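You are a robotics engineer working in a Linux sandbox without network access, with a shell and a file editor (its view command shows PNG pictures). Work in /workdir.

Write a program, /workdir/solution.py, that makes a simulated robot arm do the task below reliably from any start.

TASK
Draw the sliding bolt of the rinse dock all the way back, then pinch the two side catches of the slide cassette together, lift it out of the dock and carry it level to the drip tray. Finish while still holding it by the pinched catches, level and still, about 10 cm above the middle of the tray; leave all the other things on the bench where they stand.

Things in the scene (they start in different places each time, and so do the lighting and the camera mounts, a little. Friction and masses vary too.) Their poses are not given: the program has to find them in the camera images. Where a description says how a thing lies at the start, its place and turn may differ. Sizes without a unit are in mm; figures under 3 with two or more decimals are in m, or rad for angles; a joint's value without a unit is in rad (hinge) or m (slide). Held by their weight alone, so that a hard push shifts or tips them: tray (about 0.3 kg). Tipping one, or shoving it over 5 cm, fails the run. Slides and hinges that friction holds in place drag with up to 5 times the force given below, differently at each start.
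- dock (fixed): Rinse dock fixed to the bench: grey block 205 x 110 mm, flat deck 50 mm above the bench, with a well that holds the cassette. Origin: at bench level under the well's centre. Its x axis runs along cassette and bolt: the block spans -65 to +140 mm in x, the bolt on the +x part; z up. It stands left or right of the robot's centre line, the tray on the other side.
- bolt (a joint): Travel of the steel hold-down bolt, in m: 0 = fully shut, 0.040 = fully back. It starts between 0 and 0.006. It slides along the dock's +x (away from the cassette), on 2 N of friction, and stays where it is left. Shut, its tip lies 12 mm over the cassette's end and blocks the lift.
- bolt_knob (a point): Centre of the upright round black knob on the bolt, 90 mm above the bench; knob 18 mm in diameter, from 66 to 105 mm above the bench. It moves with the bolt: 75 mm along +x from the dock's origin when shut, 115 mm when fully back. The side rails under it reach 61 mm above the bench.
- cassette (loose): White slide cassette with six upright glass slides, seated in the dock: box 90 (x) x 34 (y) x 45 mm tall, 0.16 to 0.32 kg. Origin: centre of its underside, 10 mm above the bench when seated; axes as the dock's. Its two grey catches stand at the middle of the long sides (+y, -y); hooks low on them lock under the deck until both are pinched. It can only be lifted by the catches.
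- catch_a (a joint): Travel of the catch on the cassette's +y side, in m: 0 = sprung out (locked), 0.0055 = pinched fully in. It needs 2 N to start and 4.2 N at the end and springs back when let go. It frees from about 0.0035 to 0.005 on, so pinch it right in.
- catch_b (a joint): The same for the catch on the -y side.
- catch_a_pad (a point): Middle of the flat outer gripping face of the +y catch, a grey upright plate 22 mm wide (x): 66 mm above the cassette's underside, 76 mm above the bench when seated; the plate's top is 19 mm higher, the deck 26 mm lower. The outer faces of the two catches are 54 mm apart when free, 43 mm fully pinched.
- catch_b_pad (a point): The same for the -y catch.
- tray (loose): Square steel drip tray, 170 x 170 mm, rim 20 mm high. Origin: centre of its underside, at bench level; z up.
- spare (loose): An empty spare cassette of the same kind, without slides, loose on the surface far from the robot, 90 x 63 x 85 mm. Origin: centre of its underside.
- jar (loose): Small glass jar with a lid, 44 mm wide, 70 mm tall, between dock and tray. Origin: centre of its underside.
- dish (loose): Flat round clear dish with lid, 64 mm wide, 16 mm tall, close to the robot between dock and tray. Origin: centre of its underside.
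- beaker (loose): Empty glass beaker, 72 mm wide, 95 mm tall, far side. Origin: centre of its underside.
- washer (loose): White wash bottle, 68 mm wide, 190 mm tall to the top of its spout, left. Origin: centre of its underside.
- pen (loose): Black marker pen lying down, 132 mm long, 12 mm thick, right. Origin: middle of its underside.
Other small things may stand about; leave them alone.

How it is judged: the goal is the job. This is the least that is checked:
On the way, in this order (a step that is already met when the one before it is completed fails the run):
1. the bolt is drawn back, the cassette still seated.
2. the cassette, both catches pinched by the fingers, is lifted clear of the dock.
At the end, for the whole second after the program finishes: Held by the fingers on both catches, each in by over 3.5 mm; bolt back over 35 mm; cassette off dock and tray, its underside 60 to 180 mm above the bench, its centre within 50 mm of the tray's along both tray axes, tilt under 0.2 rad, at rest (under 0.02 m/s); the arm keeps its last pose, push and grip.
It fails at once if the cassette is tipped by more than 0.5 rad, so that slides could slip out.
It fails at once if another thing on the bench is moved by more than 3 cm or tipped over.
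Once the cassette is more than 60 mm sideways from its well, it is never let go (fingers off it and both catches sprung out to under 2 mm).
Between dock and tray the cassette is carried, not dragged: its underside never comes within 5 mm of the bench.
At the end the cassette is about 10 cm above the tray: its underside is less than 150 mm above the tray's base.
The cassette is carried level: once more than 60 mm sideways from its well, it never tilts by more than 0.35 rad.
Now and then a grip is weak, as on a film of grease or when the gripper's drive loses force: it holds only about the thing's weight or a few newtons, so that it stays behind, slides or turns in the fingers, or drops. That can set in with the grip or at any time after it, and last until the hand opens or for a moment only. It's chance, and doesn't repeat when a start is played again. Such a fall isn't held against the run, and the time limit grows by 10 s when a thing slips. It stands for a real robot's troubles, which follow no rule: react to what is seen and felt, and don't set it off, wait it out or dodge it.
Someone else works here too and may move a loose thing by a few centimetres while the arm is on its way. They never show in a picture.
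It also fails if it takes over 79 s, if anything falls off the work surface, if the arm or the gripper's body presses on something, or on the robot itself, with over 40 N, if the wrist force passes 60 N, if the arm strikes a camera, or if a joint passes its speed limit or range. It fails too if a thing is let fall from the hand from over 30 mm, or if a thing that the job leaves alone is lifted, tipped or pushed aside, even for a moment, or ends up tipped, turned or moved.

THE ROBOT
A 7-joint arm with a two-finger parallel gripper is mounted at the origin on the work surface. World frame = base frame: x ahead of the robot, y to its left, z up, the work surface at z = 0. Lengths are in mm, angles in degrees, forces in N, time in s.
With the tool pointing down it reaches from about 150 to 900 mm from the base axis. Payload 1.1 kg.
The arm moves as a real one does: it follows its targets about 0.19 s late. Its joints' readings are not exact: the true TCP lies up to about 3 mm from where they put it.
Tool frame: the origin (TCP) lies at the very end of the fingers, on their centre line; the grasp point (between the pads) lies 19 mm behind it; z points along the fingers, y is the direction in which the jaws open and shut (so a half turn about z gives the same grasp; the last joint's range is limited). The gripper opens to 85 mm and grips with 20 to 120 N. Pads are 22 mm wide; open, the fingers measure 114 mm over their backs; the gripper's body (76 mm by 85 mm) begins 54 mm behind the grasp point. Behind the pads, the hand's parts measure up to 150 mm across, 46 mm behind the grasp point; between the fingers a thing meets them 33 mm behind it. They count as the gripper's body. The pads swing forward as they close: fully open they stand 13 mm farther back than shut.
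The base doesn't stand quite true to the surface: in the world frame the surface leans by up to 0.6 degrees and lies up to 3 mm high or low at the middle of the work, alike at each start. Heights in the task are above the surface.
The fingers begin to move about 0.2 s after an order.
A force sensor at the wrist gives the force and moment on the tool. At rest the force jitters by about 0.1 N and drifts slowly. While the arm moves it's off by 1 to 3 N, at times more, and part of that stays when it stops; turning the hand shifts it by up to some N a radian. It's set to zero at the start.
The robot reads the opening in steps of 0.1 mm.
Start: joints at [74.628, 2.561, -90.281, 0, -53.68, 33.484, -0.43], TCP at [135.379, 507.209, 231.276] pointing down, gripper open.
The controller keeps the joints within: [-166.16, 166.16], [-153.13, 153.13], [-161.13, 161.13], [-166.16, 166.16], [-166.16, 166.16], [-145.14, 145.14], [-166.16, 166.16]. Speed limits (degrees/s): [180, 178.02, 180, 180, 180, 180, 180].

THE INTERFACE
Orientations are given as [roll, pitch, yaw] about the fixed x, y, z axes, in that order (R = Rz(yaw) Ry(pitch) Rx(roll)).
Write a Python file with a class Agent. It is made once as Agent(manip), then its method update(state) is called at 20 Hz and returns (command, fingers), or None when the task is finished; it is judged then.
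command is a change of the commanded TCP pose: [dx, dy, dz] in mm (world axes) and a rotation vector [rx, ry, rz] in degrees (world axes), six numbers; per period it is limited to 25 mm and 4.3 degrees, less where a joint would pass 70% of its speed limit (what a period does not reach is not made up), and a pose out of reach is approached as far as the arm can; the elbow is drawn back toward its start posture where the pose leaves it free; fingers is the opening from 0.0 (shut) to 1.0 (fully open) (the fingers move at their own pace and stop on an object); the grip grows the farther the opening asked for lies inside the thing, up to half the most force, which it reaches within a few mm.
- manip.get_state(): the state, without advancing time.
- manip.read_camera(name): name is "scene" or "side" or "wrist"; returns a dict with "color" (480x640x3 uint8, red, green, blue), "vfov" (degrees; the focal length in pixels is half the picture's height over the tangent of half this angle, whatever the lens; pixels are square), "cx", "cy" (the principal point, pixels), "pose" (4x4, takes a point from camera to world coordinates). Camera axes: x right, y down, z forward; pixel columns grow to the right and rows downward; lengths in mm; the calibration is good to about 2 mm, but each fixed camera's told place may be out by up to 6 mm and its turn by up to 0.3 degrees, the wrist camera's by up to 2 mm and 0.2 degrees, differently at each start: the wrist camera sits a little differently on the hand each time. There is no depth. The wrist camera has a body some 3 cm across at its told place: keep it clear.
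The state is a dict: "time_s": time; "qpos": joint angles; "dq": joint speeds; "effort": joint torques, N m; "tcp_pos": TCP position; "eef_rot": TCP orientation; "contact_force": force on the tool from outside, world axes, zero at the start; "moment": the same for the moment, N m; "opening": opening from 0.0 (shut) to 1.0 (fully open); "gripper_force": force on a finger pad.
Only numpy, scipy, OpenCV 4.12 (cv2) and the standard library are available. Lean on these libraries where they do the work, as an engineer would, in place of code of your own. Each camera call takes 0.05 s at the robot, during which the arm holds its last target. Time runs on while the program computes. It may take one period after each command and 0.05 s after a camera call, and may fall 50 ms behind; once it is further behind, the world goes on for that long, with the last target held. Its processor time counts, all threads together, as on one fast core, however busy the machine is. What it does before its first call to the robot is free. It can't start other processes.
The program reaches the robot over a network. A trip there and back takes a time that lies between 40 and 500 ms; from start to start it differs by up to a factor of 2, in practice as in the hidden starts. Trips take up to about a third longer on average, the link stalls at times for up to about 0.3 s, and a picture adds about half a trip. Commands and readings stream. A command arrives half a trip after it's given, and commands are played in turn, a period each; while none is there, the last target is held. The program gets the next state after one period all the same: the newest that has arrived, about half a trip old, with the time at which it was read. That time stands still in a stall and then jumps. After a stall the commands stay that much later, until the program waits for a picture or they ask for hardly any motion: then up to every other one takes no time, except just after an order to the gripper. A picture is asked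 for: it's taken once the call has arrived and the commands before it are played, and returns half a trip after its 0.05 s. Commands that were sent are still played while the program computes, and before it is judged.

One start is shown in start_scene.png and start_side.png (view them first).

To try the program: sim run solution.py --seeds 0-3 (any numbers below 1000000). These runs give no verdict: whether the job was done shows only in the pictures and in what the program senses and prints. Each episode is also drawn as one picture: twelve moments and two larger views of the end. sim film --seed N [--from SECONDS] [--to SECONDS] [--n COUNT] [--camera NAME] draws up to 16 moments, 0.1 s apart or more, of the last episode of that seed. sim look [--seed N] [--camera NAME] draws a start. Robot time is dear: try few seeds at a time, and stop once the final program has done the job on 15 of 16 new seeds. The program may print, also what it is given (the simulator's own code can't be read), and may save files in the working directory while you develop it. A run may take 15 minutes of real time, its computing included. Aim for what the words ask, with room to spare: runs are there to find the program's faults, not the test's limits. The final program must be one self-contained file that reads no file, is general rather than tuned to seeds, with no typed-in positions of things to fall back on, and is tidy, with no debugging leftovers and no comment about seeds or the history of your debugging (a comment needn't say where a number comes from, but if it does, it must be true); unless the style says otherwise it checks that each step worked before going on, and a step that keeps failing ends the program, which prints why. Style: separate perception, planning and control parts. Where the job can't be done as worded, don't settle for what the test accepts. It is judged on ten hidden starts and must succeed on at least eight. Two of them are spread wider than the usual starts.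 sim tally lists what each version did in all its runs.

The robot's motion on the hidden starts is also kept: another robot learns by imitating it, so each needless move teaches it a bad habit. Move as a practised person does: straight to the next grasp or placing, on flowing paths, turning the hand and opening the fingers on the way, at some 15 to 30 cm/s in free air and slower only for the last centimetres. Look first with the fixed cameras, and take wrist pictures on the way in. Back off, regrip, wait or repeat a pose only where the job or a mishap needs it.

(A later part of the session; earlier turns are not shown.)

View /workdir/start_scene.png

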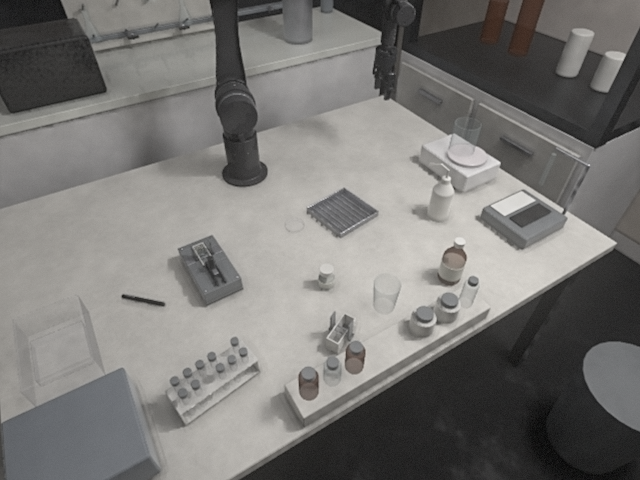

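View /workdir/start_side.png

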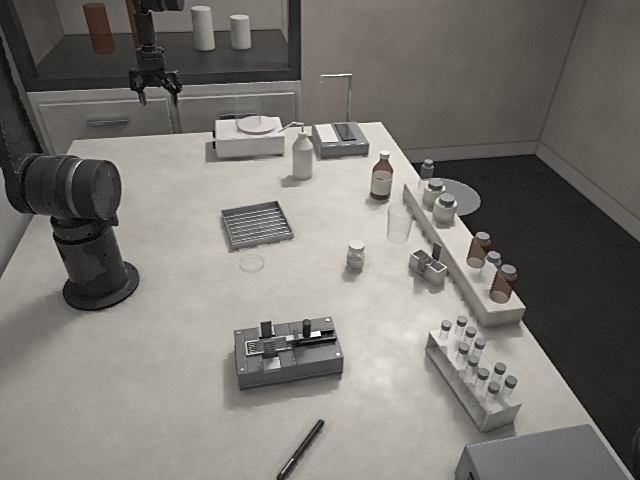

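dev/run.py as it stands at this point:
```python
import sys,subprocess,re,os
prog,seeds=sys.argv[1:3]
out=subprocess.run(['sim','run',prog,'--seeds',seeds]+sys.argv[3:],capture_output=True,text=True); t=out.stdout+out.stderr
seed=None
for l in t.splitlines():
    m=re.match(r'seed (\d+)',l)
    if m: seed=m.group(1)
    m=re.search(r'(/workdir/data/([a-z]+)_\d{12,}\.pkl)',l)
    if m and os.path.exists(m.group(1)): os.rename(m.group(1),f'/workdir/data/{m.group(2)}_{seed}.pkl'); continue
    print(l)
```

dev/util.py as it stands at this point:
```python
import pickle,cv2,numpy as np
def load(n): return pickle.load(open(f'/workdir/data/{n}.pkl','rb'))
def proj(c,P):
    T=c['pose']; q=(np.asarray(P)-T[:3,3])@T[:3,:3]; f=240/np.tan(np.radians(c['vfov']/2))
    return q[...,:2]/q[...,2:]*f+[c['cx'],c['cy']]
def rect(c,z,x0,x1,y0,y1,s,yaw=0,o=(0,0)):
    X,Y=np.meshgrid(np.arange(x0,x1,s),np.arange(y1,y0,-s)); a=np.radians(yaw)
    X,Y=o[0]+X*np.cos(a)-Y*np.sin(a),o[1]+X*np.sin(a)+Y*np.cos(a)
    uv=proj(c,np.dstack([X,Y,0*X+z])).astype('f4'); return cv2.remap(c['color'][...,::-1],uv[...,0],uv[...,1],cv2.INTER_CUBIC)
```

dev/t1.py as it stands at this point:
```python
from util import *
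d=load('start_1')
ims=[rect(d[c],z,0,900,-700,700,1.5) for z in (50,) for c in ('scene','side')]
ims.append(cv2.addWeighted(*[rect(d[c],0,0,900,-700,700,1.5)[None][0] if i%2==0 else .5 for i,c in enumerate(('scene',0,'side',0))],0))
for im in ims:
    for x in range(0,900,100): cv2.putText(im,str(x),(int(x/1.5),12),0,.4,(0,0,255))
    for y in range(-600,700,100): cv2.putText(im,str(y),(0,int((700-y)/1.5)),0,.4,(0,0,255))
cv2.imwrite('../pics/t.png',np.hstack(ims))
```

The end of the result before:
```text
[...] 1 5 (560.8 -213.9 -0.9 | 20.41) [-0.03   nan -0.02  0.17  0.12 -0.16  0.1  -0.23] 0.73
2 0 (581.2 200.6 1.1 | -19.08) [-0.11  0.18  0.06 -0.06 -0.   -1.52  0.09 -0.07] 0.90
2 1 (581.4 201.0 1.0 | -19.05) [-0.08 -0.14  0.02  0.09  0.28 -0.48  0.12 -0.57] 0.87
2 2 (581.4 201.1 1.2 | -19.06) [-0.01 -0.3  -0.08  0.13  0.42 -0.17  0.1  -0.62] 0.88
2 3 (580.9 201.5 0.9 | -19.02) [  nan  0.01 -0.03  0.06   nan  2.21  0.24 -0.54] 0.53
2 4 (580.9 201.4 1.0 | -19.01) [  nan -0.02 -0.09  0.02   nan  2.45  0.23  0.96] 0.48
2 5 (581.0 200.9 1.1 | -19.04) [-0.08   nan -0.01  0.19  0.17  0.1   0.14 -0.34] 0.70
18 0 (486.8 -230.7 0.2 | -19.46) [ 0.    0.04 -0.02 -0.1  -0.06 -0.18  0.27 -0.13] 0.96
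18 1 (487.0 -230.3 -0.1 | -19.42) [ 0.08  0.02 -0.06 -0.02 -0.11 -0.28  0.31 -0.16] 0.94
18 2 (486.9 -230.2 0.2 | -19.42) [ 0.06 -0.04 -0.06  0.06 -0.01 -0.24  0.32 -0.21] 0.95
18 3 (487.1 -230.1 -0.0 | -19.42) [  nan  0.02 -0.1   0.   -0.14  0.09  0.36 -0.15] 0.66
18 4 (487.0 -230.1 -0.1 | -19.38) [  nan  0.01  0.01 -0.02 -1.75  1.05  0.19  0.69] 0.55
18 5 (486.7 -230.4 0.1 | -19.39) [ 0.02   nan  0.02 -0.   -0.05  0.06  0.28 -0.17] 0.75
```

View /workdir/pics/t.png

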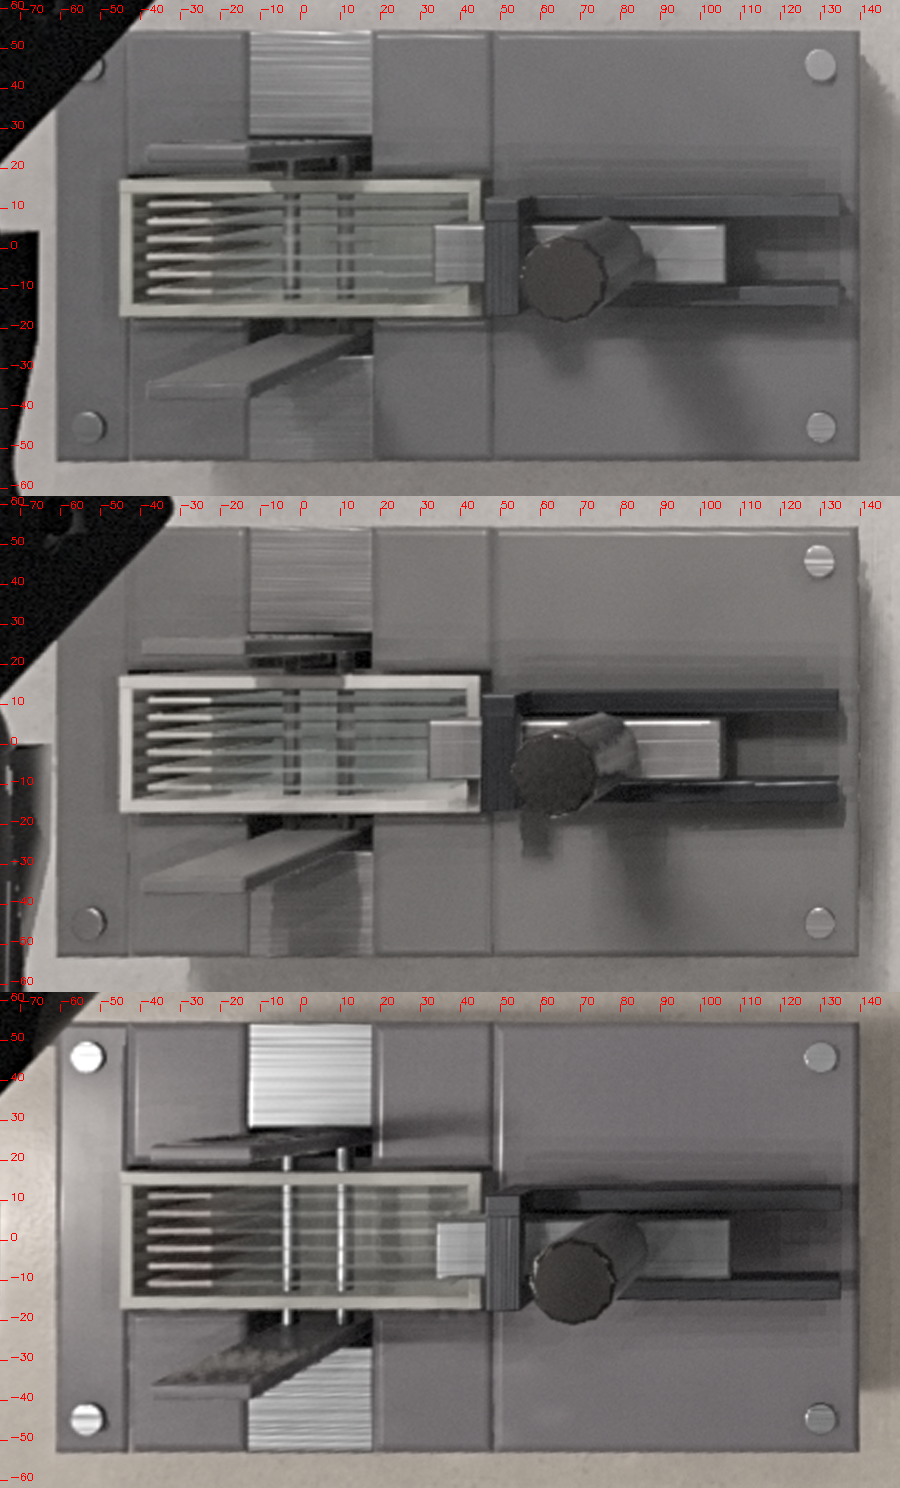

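```bash
cd /workdir; cat > solution.py <<'E'
"""Unbolt the slide cassette, pinch its catches and hold it level above the drip tray.

Lengths are in mm, angles in rad, forces in N and times in s unless said otherwise.
The file has four parts: perception, planning, control, and the task that ties them together.
"""
from collections import namedtuple
from itertools import product

import cv2
import numpy as np
from scipy.interpolate import BSpline
from scipy.optimize import least_squares
from scipy.spatial.transform import Rotation

cv2.setNumThreads(1)

DOCK_SIZE = (205.0, 110.0, 50.0)
DOCK_MIDDLE = 37.5      # middle of the block along the dock's x
TRAY_SIZE = (170.0, 170.0, 20.0)
KNOB_X = 75.0           # with the bolt shut
KNOB_WIDTH = 18.0
BOLT_STROKE = 40.0
SEAT_HEIGHT = 10.0      # underside of the seated cassette
PINCHED_WIDTH = 43.0
FULL_OPENING = 85.0
PERIOD = 0.05


class Failure(Exception):
    """The job cannot go on."""


class Frame:
    """A rigid pose."""

    def __init__(self, origin, rot):
        self.origin = np.array(origin, float)
        self.rot = rot

    @classmethod
    def upright(cls, origin, yaw):
        c, s = np.cos(yaw), np.sin(yaw)
        return cls(origin, np.array([[c, -s, 0.0], [s, c, 0.0], [0.0, 0.0, 1.0]]))

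    @property
    def yaw(self):
        return np.arctan2(self.rot[1, 0], self.rot[0, 0])

    def world(self, local):
        return self.origin + np.asarray(local, float) @ self.rot.T

    def local(self, world):
        return (np.asarray(world, float) - self.origin) @ self.rot

    def moved(self, shift, turn=(0.0, 0.0, 0.0)):
        """This pose shifted, then turned by a rotation vector, both in its own axes."""
        return Frame(self.world(shift), self.rot @ cv2.Rodrigues(np.array(turn, float))[0])


# ---------------------------------------------------------------- perception

class View:
    """A calibrated picture, as log brightness so that contrast does not depend on the lighting."""

    def __init__(self, shot):
        self.grey = np.log(cv2.cvtColor(shot["color"], cv2.COLOR_RGB2GRAY).astype(np.float32) + 12.0)
        self.camera = Frame(shot["pose"][:3, 3], shot["pose"][:3, :3])
        focal = 0.5 * self.grey.shape[0] / np.tan(np.radians(shot["vfov"]) / 2)
        self.lens = np.array([[focal, 0.0, shot["cx"]], [0.0, focal, shot["cy"]], [0.0, 0.0, 1.0]])

    def project(self, points):
        rays = self.camera.local(points) @ self.lens.T
        return rays[..., :2] / rays[..., 2:]

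    def sample(self, pixels):
        """Brightness at a 2-D array of pixels; NaN outside the picture."""
        return cv2.remap(self.grey, pixels.astype(np.float32), None, cv2.INTER_LINEAR,
                         borderMode=cv2.BORDER_CONSTANT, borderValue=np.nan)

    def plan(self, frame, height, cell, count):
        """The picture mapped onto a square grid in the frame's x-y plane at the given height."""
        corner = frame.world([-(count // 2) * cell, -(count // 2) * cell, height])
        basis = np.column_stack([frame.rot[:, :2] * cell, corner - self.camera.origin])
        return cv2.warpPerspective(self.grey, self.lens @ self.camera.rot.T @ basis, (count, count),
                                   flags=cv2.INTER_LINEAR | cv2.WARP_INVERSE_MAP,
                                   borderMode=cv2.BORDER_REPLICATE)


def outline_map(view, size, frame, cell, count):
    """Contrast along the outline of a box aligned with the frame, for each place on the grid."""
    eye = frame.local(view.camera.origin) / cell + count // 2
    planes = [view.plan(frame, height, cell, count) for height in (0.0, size[2])]
    total = 0.0
    for axis in (0, 1):
        half = round(size[axis] / 2 / cell)
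        run = int(0.95 * size[1 - axis] / 2 / cell) | 1
        slopes = (cv2.Sobel(p if axis else cv2.transpose(p), cv2.CV_32F, 0, 1, ksize=1) for p in planes)
        foot, top = (np.sqrt(np.abs(cv2.blur(np.clip(s, -0.4, 0.4), (run, 1)))) for s in slopes)
        sides = 0.0
        for sign in (-1, 1):
            foot_seen = (sign * (eye[axis] - np.arange(count)) > 0)[:, None]
            sides = sides + np.roll(np.where(foot_seen, 0.6 * foot + 0.4 * top, top), -sign * half, 0)
        sides = np.roll(sides, run // 2, 1) + np.roll(sides, -(run // 2), 1)
        total = total + (sides if axis else sides.T)
    return total / 8


def find_box(views, size, centre, reach, yaws, cell=4.0):
    """Score and pose of the best box outline within reach of centre; views may disagree a little."""
    count = 2 * int((reach + max(size) / 2) / cell) + 5
    steps = (np.arange(count) - count // 2) * cell
    in_reach = np.hypot(*np.meshgrid(steps, steps)) < reach
    best_score, best = -1.0, None
    for yaw in yaws:
        frame = Frame.upright([centre[0], centre[1], 0.0], yaw)
        maps = [outline_map(view, size, frame, cell, count) for view in views]
        scores = in_reach * sum(0.8 * cv2.dilate(m, np.ones((5, 5), np.uint8)) + 0.2 * m for m in maps)
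        row, col = np.unravel_index(scores.argmax(), scores.shape)
        if scores[row, col] > best_score:
            best_score, best = scores[row, col], frame.moved([steps[col], steps[row], 0.0])
    return best_score / len(views), best


Edges = namedtuple("Edges", "points normals")  # level edges; each normal points to the brighter side


def edge(axis, at, low, high, height, brighter, step=2.5):
    """A straight edge across the given axis; brighter is the sign of its brighter side."""
    along = np.arange(low + step / 2, high, step)
    points = np.full((len(along), 3), float(height))
    points[:, axis], points[:, 1 - axis] = at, along
    return Edges(points, np.tile(brighter * np.eye(3)[axis], (len(along), 1)))


def join(*parts):
    return Edges(*(np.concatenate(arrays) for arrays in zip(*parts)))


def rectangle(x0, x1, y0, y1, height, outside, step=2.5):
    """Four edges; outside is +1 if the surroundings are brighter and -1 if darker."""
    return join(edge(0, x0, y0, y1, height, -outside, step), edge(0, x1, y0, y1, height, outside, step),
                edge(1, y0, x0, x1, height, -outside, step), edge(1, y1, x0, x1, height, outside, step))


DOCK_EDGES = join(rectangle(-65, 140, -55, 55, 50, 1, step=5.0), rectangle(-45, 45, -17, 17, 55, -1))


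def contrast(view, edges, origins, rots, gap):
    """Mean contrast across the edges, gap to either side, for each of many poses."""
    def brightness(points):
        return view.sample(view.project(origins[:, None] + points @ rots.transpose(0, 2, 1)))
    rise = brightness(edges.points + gap * edges.normals) - brightness(edges.points - gap * edges.normals)
    return np.clip(np.nan_to_num(rise), -0.1, 0.25).mean(axis=1)


def search(view, edges, frame, shifts, turns, gap):
    """Score and pose of the best of all combinations of shifts and turns of the frame."""
    shifts, turns = np.array(list(shifts), float), np.array(list(turns), float)
    origins = np.repeat(frame.world(shifts), len(turns), axis=0)
    rots = np.tile(frame.rot @ Rotation.from_rotvec(turns).as_matrix(), (len(shifts), 1, 1))
    scores = contrast(view, edges, origins, rots, gap)
    best = scores.argmax()
    return scores[best], Frame(origins[best], rots[best])


def refine(view, edges, frame, free, reaches=(8, 3)):
    """Fit the free pose coordinates (0-2 shifts, 3-5 turns) to the picture's edges.

    Returns the share of the edge points that were matched, and the pose.
    """
    def posed(values):
        change = np.zeros(6)
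        change[free] = values
        return frame.moved(change[:3], change[3:] / 100)

    values = np.zeros(len(free))
    for reach in reaches:
        pose = posed(values)
        pixels = view.project(pose.world(edges.points))
        along = view.project(pose.world(edges.points + np.cross(edges.normals, [0, 0, 1]))) - pixels
        across = along[:, ::-1] * [1, -1] / np.linalg.norm(along, axis=1, keepdims=True)
        offsets = np.arange(-reach, reach + 0.1, 0.5)
        line = pixels[:, None] + offsets[:, None] * across[:, None]
        rise = np.nan_to_num(view.sample(line + across[:, None]) - view.sample(line - across[:, None]))
        peak = rise.max(axis=1, keepdims=True)
        weight = np.clip(rise - peak / 2, 1e-9, None) * (abs(offsets - offsets[rise.argmax(axis=1), None]) <= 2)
        found = pixels + across * (weight @ offsets / weight.sum(axis=1))[:, None]
        seen = peak[:, 0] > 0.08
        if seen.sum() < 10:
            return 0.0, frame

        def misfit(values):
            return ((view.project(posed(values).world(edges.points)) - found) * across).sum(axis=1)[seen]

        values = least_squares(misfit, values, loss="cauchy", f_scale=reach / 6, xtol=1e-3, ftol=1e-4).x
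    return np.sum(abs(misfit(values)) < 1.2) / len(seen), posed(values)


def find_layout(views):
    """Rough poses of the dock and the tray, which stand on opposite sides of the centre line."""
    def on_side(size, side, yaw_range):
        yaws = np.radians(np.arange(-yaw_range, yaw_range, 5))
        return find_box(views, size, (490.0, side * 260.0), 260.0, yaws)

    layouts = [(on_side(DOCK_SIZE, side, 90), on_side(TRAY_SIZE, -side, 45)) for side in (1, -1)]
    (dock_score, block), (tray_score, tray) = max(layouts, key=lambda pair: pair[0][0] + pair[1][0])
    print("layout", dock_score, tray_score)
    return block.moved([-DOCK_MIDDLE, 0.0, 0.0]), tray


def measure_dock(view, rough):
    """The dock's pose from a wrist picture, or None."""
    steps = np.arange(-18.0, 18.1, 3.0)
    turns = [(0.0, 0.0, yaw) for yaw in np.radians(np.arange(-6, 7, 2))]
    _, near = search(view, DOCK_EDGES, rough, product(steps, steps, [0.0]), turns, gap=2.5)
    matched, dock = refine(view, DOCK_EDGES, near, [0, 1, 2, 5])
    print("dock", matched, dock.origin, np.degrees(dock.yaw), rough.local(dock.origin))
    return dock if matched > 0.5 else None


# ------------------------------------------------------------------ planning

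def plan_path(points, yaws, speed, accel=600.0, arrival=None):
    """Poses (x, y, z, yaw), one per period, along a smooth curve guided by the points.

    The curve leaves toward the second point and arrives from the last but one.
    arrival = (length, speed) slows its last stretch.
    """
    points = np.array(points, float)
    degree = min(2, len(points) - 1)
    knots = np.r_[np.zeros(degree), np.linspace(0, 1, len(points) - degree + 1), np.ones(degree)]
    curve = BSpline(knots, points, degree)(np.linspace(0, 1, 300))
    steps = np.linalg.norm(np.diff(curve, axis=0), axis=1) + 1e-6
    arc = np.r_[0.0, np.cumsum(steps)]
    bend = np.linalg.norm(np.gradient(np.gradient(curve, arc, axis=0), arc, axis=0), axis=1)
    turn = yaws[1] - yaws[0]
    limit = np.minimum(min(speed, 0.7 * arc[-1] / (abs(turn) + 1e-9)), np.sqrt(accel / (bend + 1e-9)))
    if arrival:
        limit = np.where(arc > arc[-1] - arrival[0], np.minimum(limit, arrival[1]), limit)
    limit[[0, -1]] = 0.0
    pace = np.sqrt((limit ** 2 + 2 * accel * abs(arc[:, None] - arc)).min(axis=1))
    times = np.r_[0.0, np.cumsum(2 * steps / (pace[1:] + pace[:-1]))]
    ticks = np.linspace(0, times[-1], int(times[-1] / PERIOD) + 2)[1:]
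    done = np.interp(ticks, times, arc) / arc[-1]
    place = [np.interp(ticks, times, coordinate) for coordinate in curve.T]
    return np.column_stack([*place, yaws[0] + turn * done ** 2 * (3 - 2 * done)])


# ------------------------------------------------------------------- control

class Arm:
    """Keeps the commanded pose and turns paths into commands. Its motions are generators."""

    def __init__(self, state):
        self.state = state
        self.pose = np.r_[state["tcp_pos"], np.radians(state["eef_rot"][2])]
        self.jaws = FULL_OPENING

    @property
    def opening(self):
        return self.state["opening"] * FULL_OPENING

    def step(self, pose):
        change, self.pose = pose - self.pose, np.array(pose)
        return [*change[:3], 0.0, 0.0, np.degrees(change[3])], self.jaws / FULL_OPENING

    def move(self, points, yaw, speed, arrival=None):
        for pose in plan_path([self.pose[:3], *points], (self.pose[3], yaw), speed, arrival=arrival):
            yield self.step(pose)

    def wait(self, seconds):
        for _ in range(round(seconds / PERIOD)):
            yield self.step(self.pose)


class Agent:
    def __init__(self, manip):
        self.manip = manip
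        self.arm = None
        self.script = self.run()

    def update(self, state):
        self.arm = self.arm or Arm(state)
        self.arm.state = state
        return next(self.script, None)

    def look(self, name):
        return View(self.manip.read_camera(name))

    def run(self):
        arm = self.arm
        dock, tray = find_layout([self.look("scene"), self.look("side")])
        yield from arm.move([dock.world([78, 0, 240]), dock.world([78, 0, 165])], dock.yaw, 280)
        dock = measure_dock(self.look("wrist"), dock)
        self.dock = dock
        arm.jaws = 45
        yield from arm.move([dock.world([78, 0, 130]), dock.world([78, 0, 73])], dock.yaw, 150, (15, 60))
        arm.jaws = 8
        yield from arm.wait(1.2)
        yield from arm.move([dock.world([118.5, 0, 73])], dock.yaw, 60, (10, 15))
        yield from arm.wait(0.8)
        self.look("wrist")
        arm.jaws = 74
        yield from arm.wait(0.3)
        yield from arm.move([dock.world([60, 0, 73]), dock.world([0, 0, 56])], dock.yaw, 150, (15, 60))
        self.look("wrist")
        arm.jaws = 30
        yield from arm.wait(1.4)
        self.look("wrist")
        end = tray.world([0, 0, 150])
        yield from arm.move([dock.world([0, 0, 150])], dock.yaw, 80)
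        self.look("wrist")
        yield from arm.move([end], dock.yaw, 220)
        yield from arm.wait(0.6)
        for name in ("wrist", "scene", "side"):
            self.look(name)
E
cat > dev/rec.py <<'E'

import pickle as _pk, time as _tm
_Base = Agent
class _M:
    def __init__(s,m,a): s.m=m; s.a=a
    def get_state(s): return s.m.get_state()
    def read_camera(s,n):
        c=s.m.read_camera(n); s.a.shots.append(dict(c,name=n,st=s.m.get_state(),k=len(s.a.log))); return c
class Agent(_Base):
    def __init__(s,m):
        s.shots=[]; s.log=[]; super().__init__(_M(m,s))
    def update(s,st):
        t=_tm.process_time()
        try: c=super().update(st)
        except Exception:
            import traceback; print(traceback.format_exc()); c=None
        s.log.append((st,s.arm.pose.copy(),s.arm.jaws,_tm.process_time()-t))
        if c is None or st['time_s']>77 and len(s.log)%20==0:
            d=getattr(s,'dock',None)
            fn='/workdir/data/run_%d.pkl'%_tm.time_ns(); _pk.dump(dict(log=s.log,shots=s.shots,dock=d and (d.origin,d.yaw)),open(fn,'wb')); print(fn)
        return c
E
cat > dev/go.sh <<'E'
cd /workdir; cat solution.py dev/rec.py $2 > dev/trial.py; python3 dev/run.py dev/trial.py $1
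E
cat > dev/show.py <<'E'
import sys; sys.path.insert(0,'/workdir')
from util import *
from solution import Frame
np.set_printoptions(precision=1,suppress=True,linewidth=200,floatmode='fixed')
d=load('run_'+sys.argv[1]); F=Frame.upright(*d['dock']); t0,t1,n=[float(x) for x in sys.argv[2:5]]
ks=[c['k'] for c in d['shots']]
for i,(st,p,f,cpu) in enumerate(d['log']):
    if t0<=st['time_s']<=t1 and (i%n==0 or i in ks): print('%.2f'%st['time_s'],F.local(p[:3]),F.local(st['tcp_pos']),'F',st['contact_force']@F.rot,'M',st['moment']@F.rot*100,'%.0f %.1f g%.0f'%(f,85*st['opening'],st['gripper_force']),'PIC %.2f'%cpu if i in ks else '')
E
cat > dev/shots.py <<'E'
import sys
from util import *
rows=[]
for s in sys.argv[1:]:
    rows+=[c['color'][...,::-1] for c in load('run_'+s)['shots'] if c['name']=='wrist']
while len(rows)%3: rows.append(0*rows[0])
cv2.imwrite('../pics/t.png',np.vstack([np.hstack(rows[i:i+3]) for i in range(0,len(rows),3)]))
E
sh dev/go.sh 1-2; cd dev; python3 show.py 1 4 30 2; python3 shots.py 1 2
```

View /workdir/pics/t.png

```text
seed 1: ran (19.32 s, 0.28 s of it while the program computed)
  peaks (forces smoothed over 0.04 s; joint_speed as a share of its limit): {'wrist_N': 29.22, 'joint_speed': 0.21}
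  printed:
    layout 0.5195155 0.5902275
    dock 0.911504424778761 [ 5.60799685e+02 -2.13963677e+02 -3.76305680e-01] 20.368519670072367 [-8.22470884  7.04507454 -0.37630568]
seed 2: ran (17.57 s, 0.28 s of it while the program computed)
  peaks (forces smoothed over 0.04 s; joint_speed as a share of its limit): {'wrist_N': 27.73, 'joint_speed': 0.17}; upsets: ['tray was moved 19 mm at 14.7 s']
  printed:
    layout 0.523697 0.52609855
    dock 0.911504424778761 [581.76790889 200.92291588   1.20049901] -19.109324883548407 [-4.06082041 -8.12782666  1.20049901]
seed 1 drawn, picture: /workdir/pics/film_27_1.png
seed 2 drawn, picture: /workdir/pics/film_27_2.png
2 run
4.07 [ 84.9  -3.2 175.8] [ 64.2  63.9 203.0] F [-4.4  1.8  0.5] M [ 0.2  2.3 -0.5] 85 85.0 g0 
4.16 [ 86.1  -7.3 168.3] [ 70.6  41.4 197.3] F [-4.2  0.6  0.8] M [-3.2  4.6 -1.5] 85 85.0 g0 
4.26 [ 86.2  -7.6 165.4] [ 76.1  20.9 189.8] F [-5.1 -0.6  0.2] M [-3.8  0.8 -0.6] 85 85.0 g0 
4.31 [ 86.0  -7.4 164.7] [ 78.3  12.9 185.7] F [-3.9 -0.2 -0.3] M [-4.2  2.8 -0.8] 45 85.0 g0 PIC 0.05
4.58 [ 85.5  -7.0 162.6] [ 84.1  -4.5 168.4] F [-4.6  0.7  0.2] M [-0.2  1.1 -1.0] 45 85.0 g0 
4.67 [ 83.9  -5.4 154.0] [ 85.2  -5.5 167.3] F [-5.1  0.7 -0.2] M [0.1 2.3 0.1] 45 85.0 g0 
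4.78 [ 81.7  -3.5 140.3] [ 85.8  -6.1 166.9] F [-5.1  1.1 -0.1] M [ 2.4  2.1 -1.1] 45 85.0 g0 
4.88 [ 80.1  -2.0 125.6] [ 87.1  -7.1 166.2] F [-4.9  0.7  0.7] M [0.5 2.0 0.5] 45 80.6 g0 
4.97 [ 79.0  -1.0 110.8] [ 87.1  -7.2 161.0] F [-5.3  0.5  1.4] M [-0.0  2.4 -1.1] 45 68.3 g0 
5.08 [78.4 -0.4 96.7] [ 84.3  -5.0 148.5] F [-5.6  1.6  0.2] M [1.7 1.8 1.1] 45 53.8 g0 
5.17 [78.1 -0.1 87.8] [ 81.6  -3.0 133.5] F [-5.6  0.4  0.3] M [-1.7  3.8 -0.9] 45 45.1 g0 
5.28 [78.1 -0.0 81.9] [ 79.8  -1.6 118.5] F [-5.0  0.4 -0.5] M [-1.0  1.5 -1.7] 45 45.0 g0 
5.38 [78.0 -0.0 75.9] [ 78.7  -0.8 104.5] F [-5.5  0.9 -1.4] M [ 0.2  4.3 -0.3] 45 45.0 g0 
5.47 [78.0 -0.0 73.0] [77.9 -0.2 93.6] F [-5.2  1.0 -0.3] M [1.1 2.7 0.7] 45 45.0 g0 
5.58 [78.0 -0.0 73.0] [78.0 -0.2 86.2] F [-4.3  0.9 -0.1] M [-0.1  2.3 -1.2] 8 45.0 g0 
5.67 [78.0 -0.0 73.0] [78.1 -0.3 80.3] F [-4.8  1.0 -0.2] M [0.7 5.5 0.2] 8 45.0 g0 
5.78 [78.0 -0.0 73.0] [77.8 -0.1 76.1] F [-5.1  1.3 -0.2] M [-0.7  3.4  0.5] 8 45.0 g0 
5.88 [78.0 -0.0 73.0] [77.9 -0.2 74.6] F [-5.2  0.9 -0.2] M [ 0.4  3.7 -0.8] 8 41.4 g0 
5.97 [78.0 -0.0 73.0] [78.1 -0.3 74.3] F [-5.3  1.1 -0.0] M [ 1.5  2.6 -1.8] 8 26.8 g0 
6.08 [78.0 -0.0 73.0] [78.5 -1.6 74.5] F [-7.0  0.2  8.5] M [19.1 34.6 -9.1] 8 16.4 g62 
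6.17 [78.0 -0.0 73.0] [78.5 -1.5 74.5] F [-7.3  0.2  7.7] M [ 12.5  40.9 -10.5] 8 16.4 g62 
6.28 [78.0 -0.0 73.0] [78.5 -1.5 74.5] F [-7.2  0.2  7.8] M [12.9 37.1 -9.1] 8 16.4 g62 
6.38 [78.0 -0.0 73.0] [78.5 -1.5 74.5] F [-7.2  0.3  7.8] M [ 13.7  38.9 -10.1] 8 16.4 g62 
6.47 [78.0 -0.0 73.0] [78.5 -1.5 74.5] F [-7.0  0.2  7.8] M [ 13.4  36.6 -10.9] 8 16.4 g62 
6.58 [78.0 -0.0 73.0] [78.5 -1.5 74.5] F [-7.2  0.2  7.8] M [ 14.4  38.6 -10.1] 8 16.4 g62 
6.67 [78.0 -0.0 73.0] [78.5 -1.5 74.5] F [-7.1  0.2  7.7] M [12.0 36.9 -9.1] 8 16.4 g62 
6.78 [80.8 -0.0 73.0] [78.5 -1.5 74.5] F [-7.2  0.2  7.7] M [14.4 37.9 -8.9] 8 16.4 g62 
6.88 [86.6 -0.0 73.0] [78.5 -1.5 74.5] F [-7.1  0.3  7.8] M [13.4 37.8 -9.4] 8 16.4 g62 
6.97 [92.5  0.0 73.0] [78.5 -1.5 74.5] F [-7.8 -0.1  8.1] M [ 6.4 47.4 -8.8] 8 16.4 g62 
7.08 [98.3 -0.0 73.0] [79.7 -1.5 74.4] F [-9.4 -0.3 13.6] M [  6.0  79.0 -10.4] 8 16.4 g63 
7.17 [104.1   0.0  73.0] [83.4 -1.5 74.4] F [-10.0  -1.6  12.8] M [-29.5  80.2 -10.6] 8 16.4 g63 
7.28 [108.5   0.0  73.0] [88.5 -1.5 74.4] F [-9.7 -2.3 13.1] M [-22.0  77.8 -13.1] 8 16.4 g63 
7.38 [110.0   0.0  73.0] [94.2 -1.5 74.4] F [-10.1  -1.5  13.9] M [-20.9  78.5 -10.3] 8 16.4 g63 
7.47 [111.4   0.0  73.0] [99.9 -1.5 74.5] F [-9.4 -1.4 14.9] M [-14.3  77.9 -12.1] 8 16.4 g63 
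7.58 [112.9   0.0  73.0] [105.0  -1.4  74.5] F [-9.5 -1.1 14.5] M [-11.5  74.5 -10.9] 8 16.4 g63 
7.68 [114.3   0.0  73.0] [107.8  -1.4  74.5] F [-9.5 -1.9 14.4] M [-12.2  73.1 -12.9] 8 16.4 g63 
7.78 [115.8  -0.0  73.0] [109.5  -1.4  74.5] F [-9.3 -1.5 14.4] M [-15.3  75.2 -10.9] 8 16.4 g63 
7.88 [117.2   0.0  73.0] [111.1  -1.4  74.5] F [-9.2 -1.1 13.8] M [-13.2  74.7 -11.1] 8 16.4 g63 
7.97 [118.5   0.0  73.0] [112.6  -1.4  74.5] F [-9.1 -1.2 14.1] M [-12.8  74.0  -9.0] 8 16.4 g63 
8.07 [118.5   0.0  73.0] [113.6  -1.4  74.5] F [-13.0  -2.8  15.5] M [-53.2 134.1 -11.4] 8 16.4 g63 
8.18 [118.5   0.0  73.0] [113.7  -1.4  74.5] F [-16.1  -1.3  17.6] M [-28.7 184.5 -10.8] 8 16.4 g63 
8.28 [118.5   0.0  73.0] [113.7  -1.4  74.5] F [-19.0  -0.7  19.1] M [-22.4 228.4  -9.6] 8 16.4 g63 
8.38 [118.5   0.0  73.0] [113.7  -1.4  74.4] F [-19.9  -0.4  19.8] M [-16.9 244.0  -9.9] 8 16.4 g63 
8.47 [118.5   0.0  73.0] [113.7  -1.4  74.4] F [-20.1  -0.4  19.7] M [-15.4 249.0  -9.2] 8 16.4 g63 
8.57 [118.5   0.0  73.0] [113.7  -1.4  74.4] F [-20.3  -0.4  19.8] M [-12.8 250.5  -8.7] 8 16.4 g63 
8.68 [118.5   0.0  73.0] [113.7  -1.4  74.4] F [-20.4  -0.2  19.9] M [-12.9 250.9  -6.8] 8 16.4 g63 
8.78 [118.5   0.0  73.0] [113.7  -1.4  74.4] F [-20.5  -0.2  19.7] M [-12.2 251.4  -6.9] 8 16.4 g63 
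8.82 [118.5   0.0  73.0] [113.7  -1.4  74.4] F [-20.5  -0.2  19.9] M [-11.8 252.8  -9.3] 74 16.4 g63 PIC 0.00
9.10 [118.5   0.0  73.0] [113.7  -1.4  74.4] F [-20.6  -0.1  19.9] M [-10.4 254.3  -8.6] 74 16.4 g63 
9.20 [118.5   0.0  73.0] [113.7  -1.4  74.4] F [-20.5  -0.1  19.9] M [-12.4 254.9  -8.8] 74 16.4 g63 
9.30 [118.5   0.0  73.0] [113.7  -1.4  74.4] F [-20.5  -0.1  20.0] M [-10.0 254.2  -9.9] 74 16.4 g63 
9.40 [115.6  -0.0  73.0] [114.2  -1.4  74.1] F [-6.2  1.4 -0.0] M [ 1.9 10.5 -0.8] 74 19.9 g0 
9.50 [107.1   0.0  72.8] [115.9  -0.3  72.4] F [-5.1  1.1 -0.3] M [2.4 2.9 0.5] 74 34.6 g0 
9.60 [93.4  0.0 72.2] [116.5   0.8  71.7] F [-5.0  1.3  0.4] M [ 1.1  1.5 -1.1] 74 49.3 g0 
9.70 [78.8  0.0 71.1] [117.1   0.6  71.7] F [-4.4  0.8  0.3] M [ 0.2 -1.0 -1.6] 74 64.0 g0 
9.80 [64.3 -0.0 69.4] [112.9   0.8  71.3] F [-4.2  0.4  1.2] M [-0.4 -2.5  1.3] 74 73.9 g0 
9.91 [49.8  0.0 67.2] [99.8  0.9 71.4] F [-4.8  1.1 -0.2] M [ 1.9  2.8 -1.6] 74 73.9 g0 
10.01 [35.4  0.0 64.6] [85.8  0.4 71.3] F [-4.6  1.1  0.3] M [0.2 0.9 0.2] 74 73.9 g0 
10.10 [22.2 -0.0 61.7] [72.8  0.1 70.4] F [-3.7  0.6  0.1] M [ 0.6  2.3 -0.3] 74 73.9 g0 
10.21 [14.1  0.0 59.8] [57.2  0.0 68.5] F [-4.8  0.6  1.3] M [ 2.6  4.0 -0.3] 74 73.9 g0 
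10.30 [ 8.4 -0.0 58.3] [44.1  0.0 66.3] F [-3.9 -0.6  0.3] M [-0.5  3.1  0.0] 74 73.9 g0 
10.40 [ 2.7  0.0 56.8] [30.6  0.1 63.7] F [-4.9  0.8 -0.3] M [ 0.1  1.4 -1.6] 74 73.9 g0 
10.50 [ 0.0  0.0 56.0] [20.1  0.2 61.5] F [-4.7  0.6 -0.3] M [1.9 4.0 1.0] 74 73.9 g0 
10.55 [ 0.0  0.0 56.0] [16.2  0.1 60.7] F [-5.4  0.3 -0.5] M [ 0.6  4.6 -0.0] 30 73.9 g0 PIC 0.01
10.82 [ 0.0  0.0 56.0] [ 2.3  0.2 57.2] F [-5.4  1.4 -0.0] M [-0.3  4.3 -1.2] 30 73.9 g0 
10.92 [ 0.0  0.0 56.0] [ 1.2  0.3 56.9] F [-4.8  1.1  0.1] M [ 0.5  2.4 -1.6] 30 73.9 g0 
11.02 [ 0.0  0.0 56.0] [ 0.8  0.3 56.8] F [-4.9  1.0  0.1] M [-0.6  3.6  0.5] 30 73.9 g0 
11.12 [ 0.0  0.0 56.0] [ 0.7  0.3 56.7] F [-4.8  1.0 -0.1] M [-0.7  3.5  0.5] 30 70.5 g0 
11.22 [ 0.0  0.0 56.0] [ 0.6  0.3 56.7] F [-5.2 -1.1  1.9] M [-45.6   7.3  -1.5] 30 56.3 g1 
11.32 [ 0.0  0.0 56.0] [ 0.8 -0.1 57.4] F [-8.0  4.3 32.1] M [41.8 48.0  2.1] 30 41.3 g18 
11.42 [ 0.0  0.0 56.0] [ 1.0 -0.3 59.2] F [-5.8  1.1  8.8] M [13.6 21.6  0.1] 30 35.5 g60 
11.52 [ 0.0  0.0 56.0] [ 1.0 -0.3 59.2] F [-5.9  1.1  7.7] M [14.0 23.3 -1.2] 30 35.5 g60 
11.62 [ 0.0  0.0 56.0] [ 1.0 -0.3 59.2] F [-5.9  1.2  7.6] M [15.1 21.7  0.7] 30 35.5 g60 
11.72 [ 0.0  0.0 56.0] [ 1.0 -0.3 59.2] F [-5.9  1.1  7.7] M [14.1 22.7  0.8] 30 35.5 g60 
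11.82 [ 0.0  0.0 56.0] [ 1.0 -0.3 59.2] F [-5.9  1.1  7.6] M [13.5 21.6  1.4] 30 35.5 g60 
11.92 [ 0.0  0.0 56.0] [ 1.0 -0.3 59.3] F [-6.0  1.2  7.7] M [13.6 22.7 -1.0] 30 35.5 g60 
12.02 [ 0.0  0.0 56.0] [ 1.0 -0.3 59.3] F [-5.9  1.1  7.7] M [14.1 21.2  1.6] 30 35.5 g60 
12.12 [ 0.0  0.0 56.0] [ 1.0 -0.3 59.2] F [-5.8  1.0  7.6] M [14.6 21.5 -0.4] 30 35.5 g60 
12.17 [ 0.0  0.0 56.7] [ 1.0 -0.3 59.3] F [-6.0  1.1  7.6] M [12.8 21.5 -0.0] 30 35.5 g60 PIC 0.01
12.44 [ 0.0  0.0 58.8] [ 1.0 -0.3 59.2] F [-5.8  1.1  7.7] M [13.3 21.5 -0.1] 30 35.5 g60 
12.54 [ 0.0  0.0 66.2] [ 1.0 -0.3 59.2] F [-5.9  1.1  7.6] M [13.5 22.0  0.8] 30 35.5 g60 
12.64 [ 0.0  0.0 73.9] [ 1.0 -0.3 59.2] F [-6.0  1.1  7.7] M [14.6 20.8 -1.3] 30 35.5 g60 
12.74 [ 0.0  0.0 81.7] [ 0.8 -0.1 59.5] F [-5.2  0.6 -2.3] M [-1.4  2.7 -1.1] 30 35.3 g60 
12.84 [ 0.0  0.0 89.4] [ 0.1  0.1 61.9] F [-4.4 -5.4 -4.3] M [-138.3   -1.8   -0.6] 30 35.3 g60 
12.94 [ 0.0  0.0 97.2] [-0.3  0.1 68.3] F [-4.2 -4.8 -3.3] M [-129.3    2.8    1.9] 30 35.3 g60 
13.04 [  0.0   0.0 104.9] [-0.3  0.1 75.9] F [-5.3 -4.1 -2.8] M [-119.1    3.9    1.5] 30 35.3 g60 
13.15 [  0.0   0.0 112.7] [-0.3  0.1 84.3] F [-4.9 -3.4 -2.9] M [-120.9    2.7    1.6] 30 35.3 g60 
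13.24 [  0.0   0.0 120.4] [-0.3  0.1 91.3] F [-4.2 -3.9 -3.4] M [-120.4    3.2    0.9] 30 35.3 g60 
13.34 [  0.0   0.0 128.2] [-0.4  0.1 99.1] F [-4.4 -4.4 -3.9] M [-116.5    3.2    0.5] 30 35.3 g60 
13.44 [  0.0   0.0 136.0] [ -2.3   2.0 106.8] F [-6.8  0.7 -2.9] M [ 1.9 13.5 -0.4] 30 35.3 g60 
13.54 [  0.0   0.0 143.7] [ -1.4   1.2 115.4] F [-5.5  0.9 -2.3] M [ 0.7  3.0 -1.6] 30 35.3 g60 
13.64 [  0.0   0.0 149.3] [ -0.6   0.5 124.1] F [-4.7  0.9 -2.9] M [-0.5  4.2  0.2] 30 35.3 g60 
13.75 [ -0.0   1.1 150.0] [ -0.3   0.2 133.0] F [-4.4  0.4 -2.1] M [0.8 3.4 0.5] 30 35.3 g60 PIC 0.01
14.06 [ -0.1   6.7 150.0] [  0.2  -0.2 149.6] F [-5.0  0.8 -2.2] M [ 0.0  3.2 -0.6] 30 35.3 g60 
14.16 [ -0.2  18.5 150.0] [ -0.1   0.1 150.0] F [-4.9  1.1 -2.1] M [-0.7  2.5 -0.8] 30 35.3 g60 
14.27 [ -0.4  36.3 150.0] [  0.4   0.9 151.0] F [-5.4  0.5 -2.5] M [-2.9  5.3 -2.2] 30 35.3 g60 
14.36 [ -0.7  58.1 150.0] [  1.3   4.2 152.8] F [-5.1  0.1 -1.7] M [-8.5 -0.0  0.5] 30 35.3 g60 
14.46 [ -0.9  79.9 150.1] [  1.0  14.1 152.5] F [-4.8  1.6 -2.7] M [-7.5  2.8 -0.9] 30 35.3 g60 
14.56 [ -1.2 101.8 150.1] [  0.4  29.7 151.6] F [-5.1  1.4 -3.1] M [-5.1  3.7  0.9] 30 35.3 g60 
14.66 [ -1.4 123.6 150.1] [  0.1  49.4 151.4] F [-4.3  0.3 -2.1] M [-1.9  2.4 -1.5] 30 35.3 g60 
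14.76 [ -1.7 145.5 150.1] [ -0.1  70.6 151.5] F [-4.0  0.9 -2.5] M [2.0 3.1 0.1] 30 35.3 g60 
14.87 [ -1.9 167.4 150.1] [ -0.2  93.9 151.7] F [-5.4  0.2 -1.2] M [ 0.1  4.0 -1.9] 30 35.3 g60 
14.97 [ -2.2 189.2 150.1] [ -0.5 115.7 151.8] F [-5.6  0.5 -1.7] M [0.2 3.2 0.9] 30 35.3 g60 
15.06 [ -2.4 211.1 150.2] [ -0.8 135.7 151.8] F [-4.5  1.5 -1.8] M [ 0.4  2.8 -0.2] 30 35.3 g60 
15.16 [ -2.7 233.0 150.2] [ -1.1 157.6 151.8] F [-5.3  0.6 -2.3] M [ 0.6  3.4 -1.9] 30 35.3 g60 
15.27 [ -2.9 254.8 150.2] [ -1.4 181.2 151.8] F [-4.9  2.1 -2.3] M [ 0.1  3.2 -1.2] 30 35.3 g60 
15.36 [ -3.2 276.7 150.2] [ -1.6 201.2 151.8] F [-4.8 -0.1 -2.4] M [ 1.2  2.5 -2.1] 30 35.3 g60 
15.46 [ -3.4 298.6 150.2] [ -1.9 223.1 151.8] F [-5.5  1.2 -2.4] M [ 0.0  3.1 -0.8] 30 35.3 g60 
15.57 [ -3.7 320.4 150.2] [ -2.3 246.7 151.8] F [-5.5  1.3 -2.6] M [-1.0  3.3 -1.0] 30 35.3 g60 
15.66 [ -3.9 342.3 150.2] [ -2.5 266.7 151.8] F [-5.5  2.0 -2.9] M [-0.9  4.0  1.0] 30 35.3 g60 
15.76 [ -4.2 364.2 150.3] [ -2.8 288.6 151.8] F [-4.7  1.8 -3.8] M [1.2 2.6 0.2] 30 35.3 g60 
15.87 [ -4.4 386.0 150.3] [ -3.2 312.2 151.8] F [-5.8  0.5 -2.3] M [-0.2  3.5 -0.2] 30 35.3 g60 
15.96 [ -4.7 407.9 150.3] [ -3.4 332.2 151.8] F [-5.1  0.5 -1.5] M [ 1.9  3.6 -0.3] 30 35.3 g60 
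16.06 [ -4.9 429.7 150.3] [ -3.7 354.0 151.8] F [-6.0 -0.2 -3.9] M [ 0.2  3.8 -0.4] 30 35.3 g60 
16.17 [ -5.2 451.6 150.3] [ -4.1 377.6 151.8] F [-5.1  2.5 -1.9] M [-0.3  2.4 -1.5] 30 35.3 g60 
16.27 [ -5.4 473.5 150.3] [ -4.4 399.4 151.8] F [-4.1  2.0 -2.7] M [-1.3  1.9 -0.6] 30 35.3 g60 
16.36 [ -5.7 493.9 150.4] [ -5.0 419.4 151.8] F [-5.2  1.5 -2.4] M [ 0.5  1.3 -0.6] 30 35.3 g60 
16.46 [ -5.8 508.7 150.4] [ -6.6 441.1 151.8] F [-4.9  1.2 -2.7] M [ 0.8  1.0 -0.3] 30 35.3 g60 
16.56 [ -5.9 517.6 150.4] [ -8.6 462.5 151.3] F [-5.3  0.9 -3.7] M [ 3.7  6.2 -0.6] 30 35.3 g60 
16.66 [ -6.0 520.6 150.4] [ -8.7 482.9 151.2] F [-5.8  0.8 -2.3] M [ 3.9  2.5 -1.4] 30 35.3 g60 
16.76 [ -6.0 520.6 150.4] [ -8.8 499.6 151.3] F [-5.2  1.8 -1.9] M [ 4.8  2.1 -1.9] 30 35.3 g60 
16.86 [ -6.0 520.6 150.4] [ -8.7 511.1 151.4] F [-4.8  1.3 -3.0] M [ 5.7  3.6 -0.9] 30 35.3 g60 
16.97 [ -6.0 520.6 150.4] [ -7.4 517.5 151.4] F [-5.3  1.0 -1.5] M [ 4.9  1.4 -1.2] 30 35.3 g60 
17.07 [ -6.0 520.6 150.4] [ -6.7 519.4 151.2] F [-5.3  1.1 -2.5] M [ 0.4  2.6 -0.4] 30 35.3 g60 
17.17 [ -6.0 520.6 150.4] [ -6.3 520.0 151.0] F [-5.0  1.0 -2.3] M [ 0.2  2.2 -0.8] 30 35.3 g60 
17.26 [ -6.0 520.6 150.4] [ -6.0 520.3 151.0] F [-5.2  0.9 -2.4] M [ 1.6  2.5 -0.1] 30 35.3 g60 
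17.32 [ -6.0 520.6 150.4] [ -5.9 520.4 151.0] F [-5.0  0.9 -2.4] M [-1.8  1.4 -1.1] 30 35.3 g60 PIC 0.02
```

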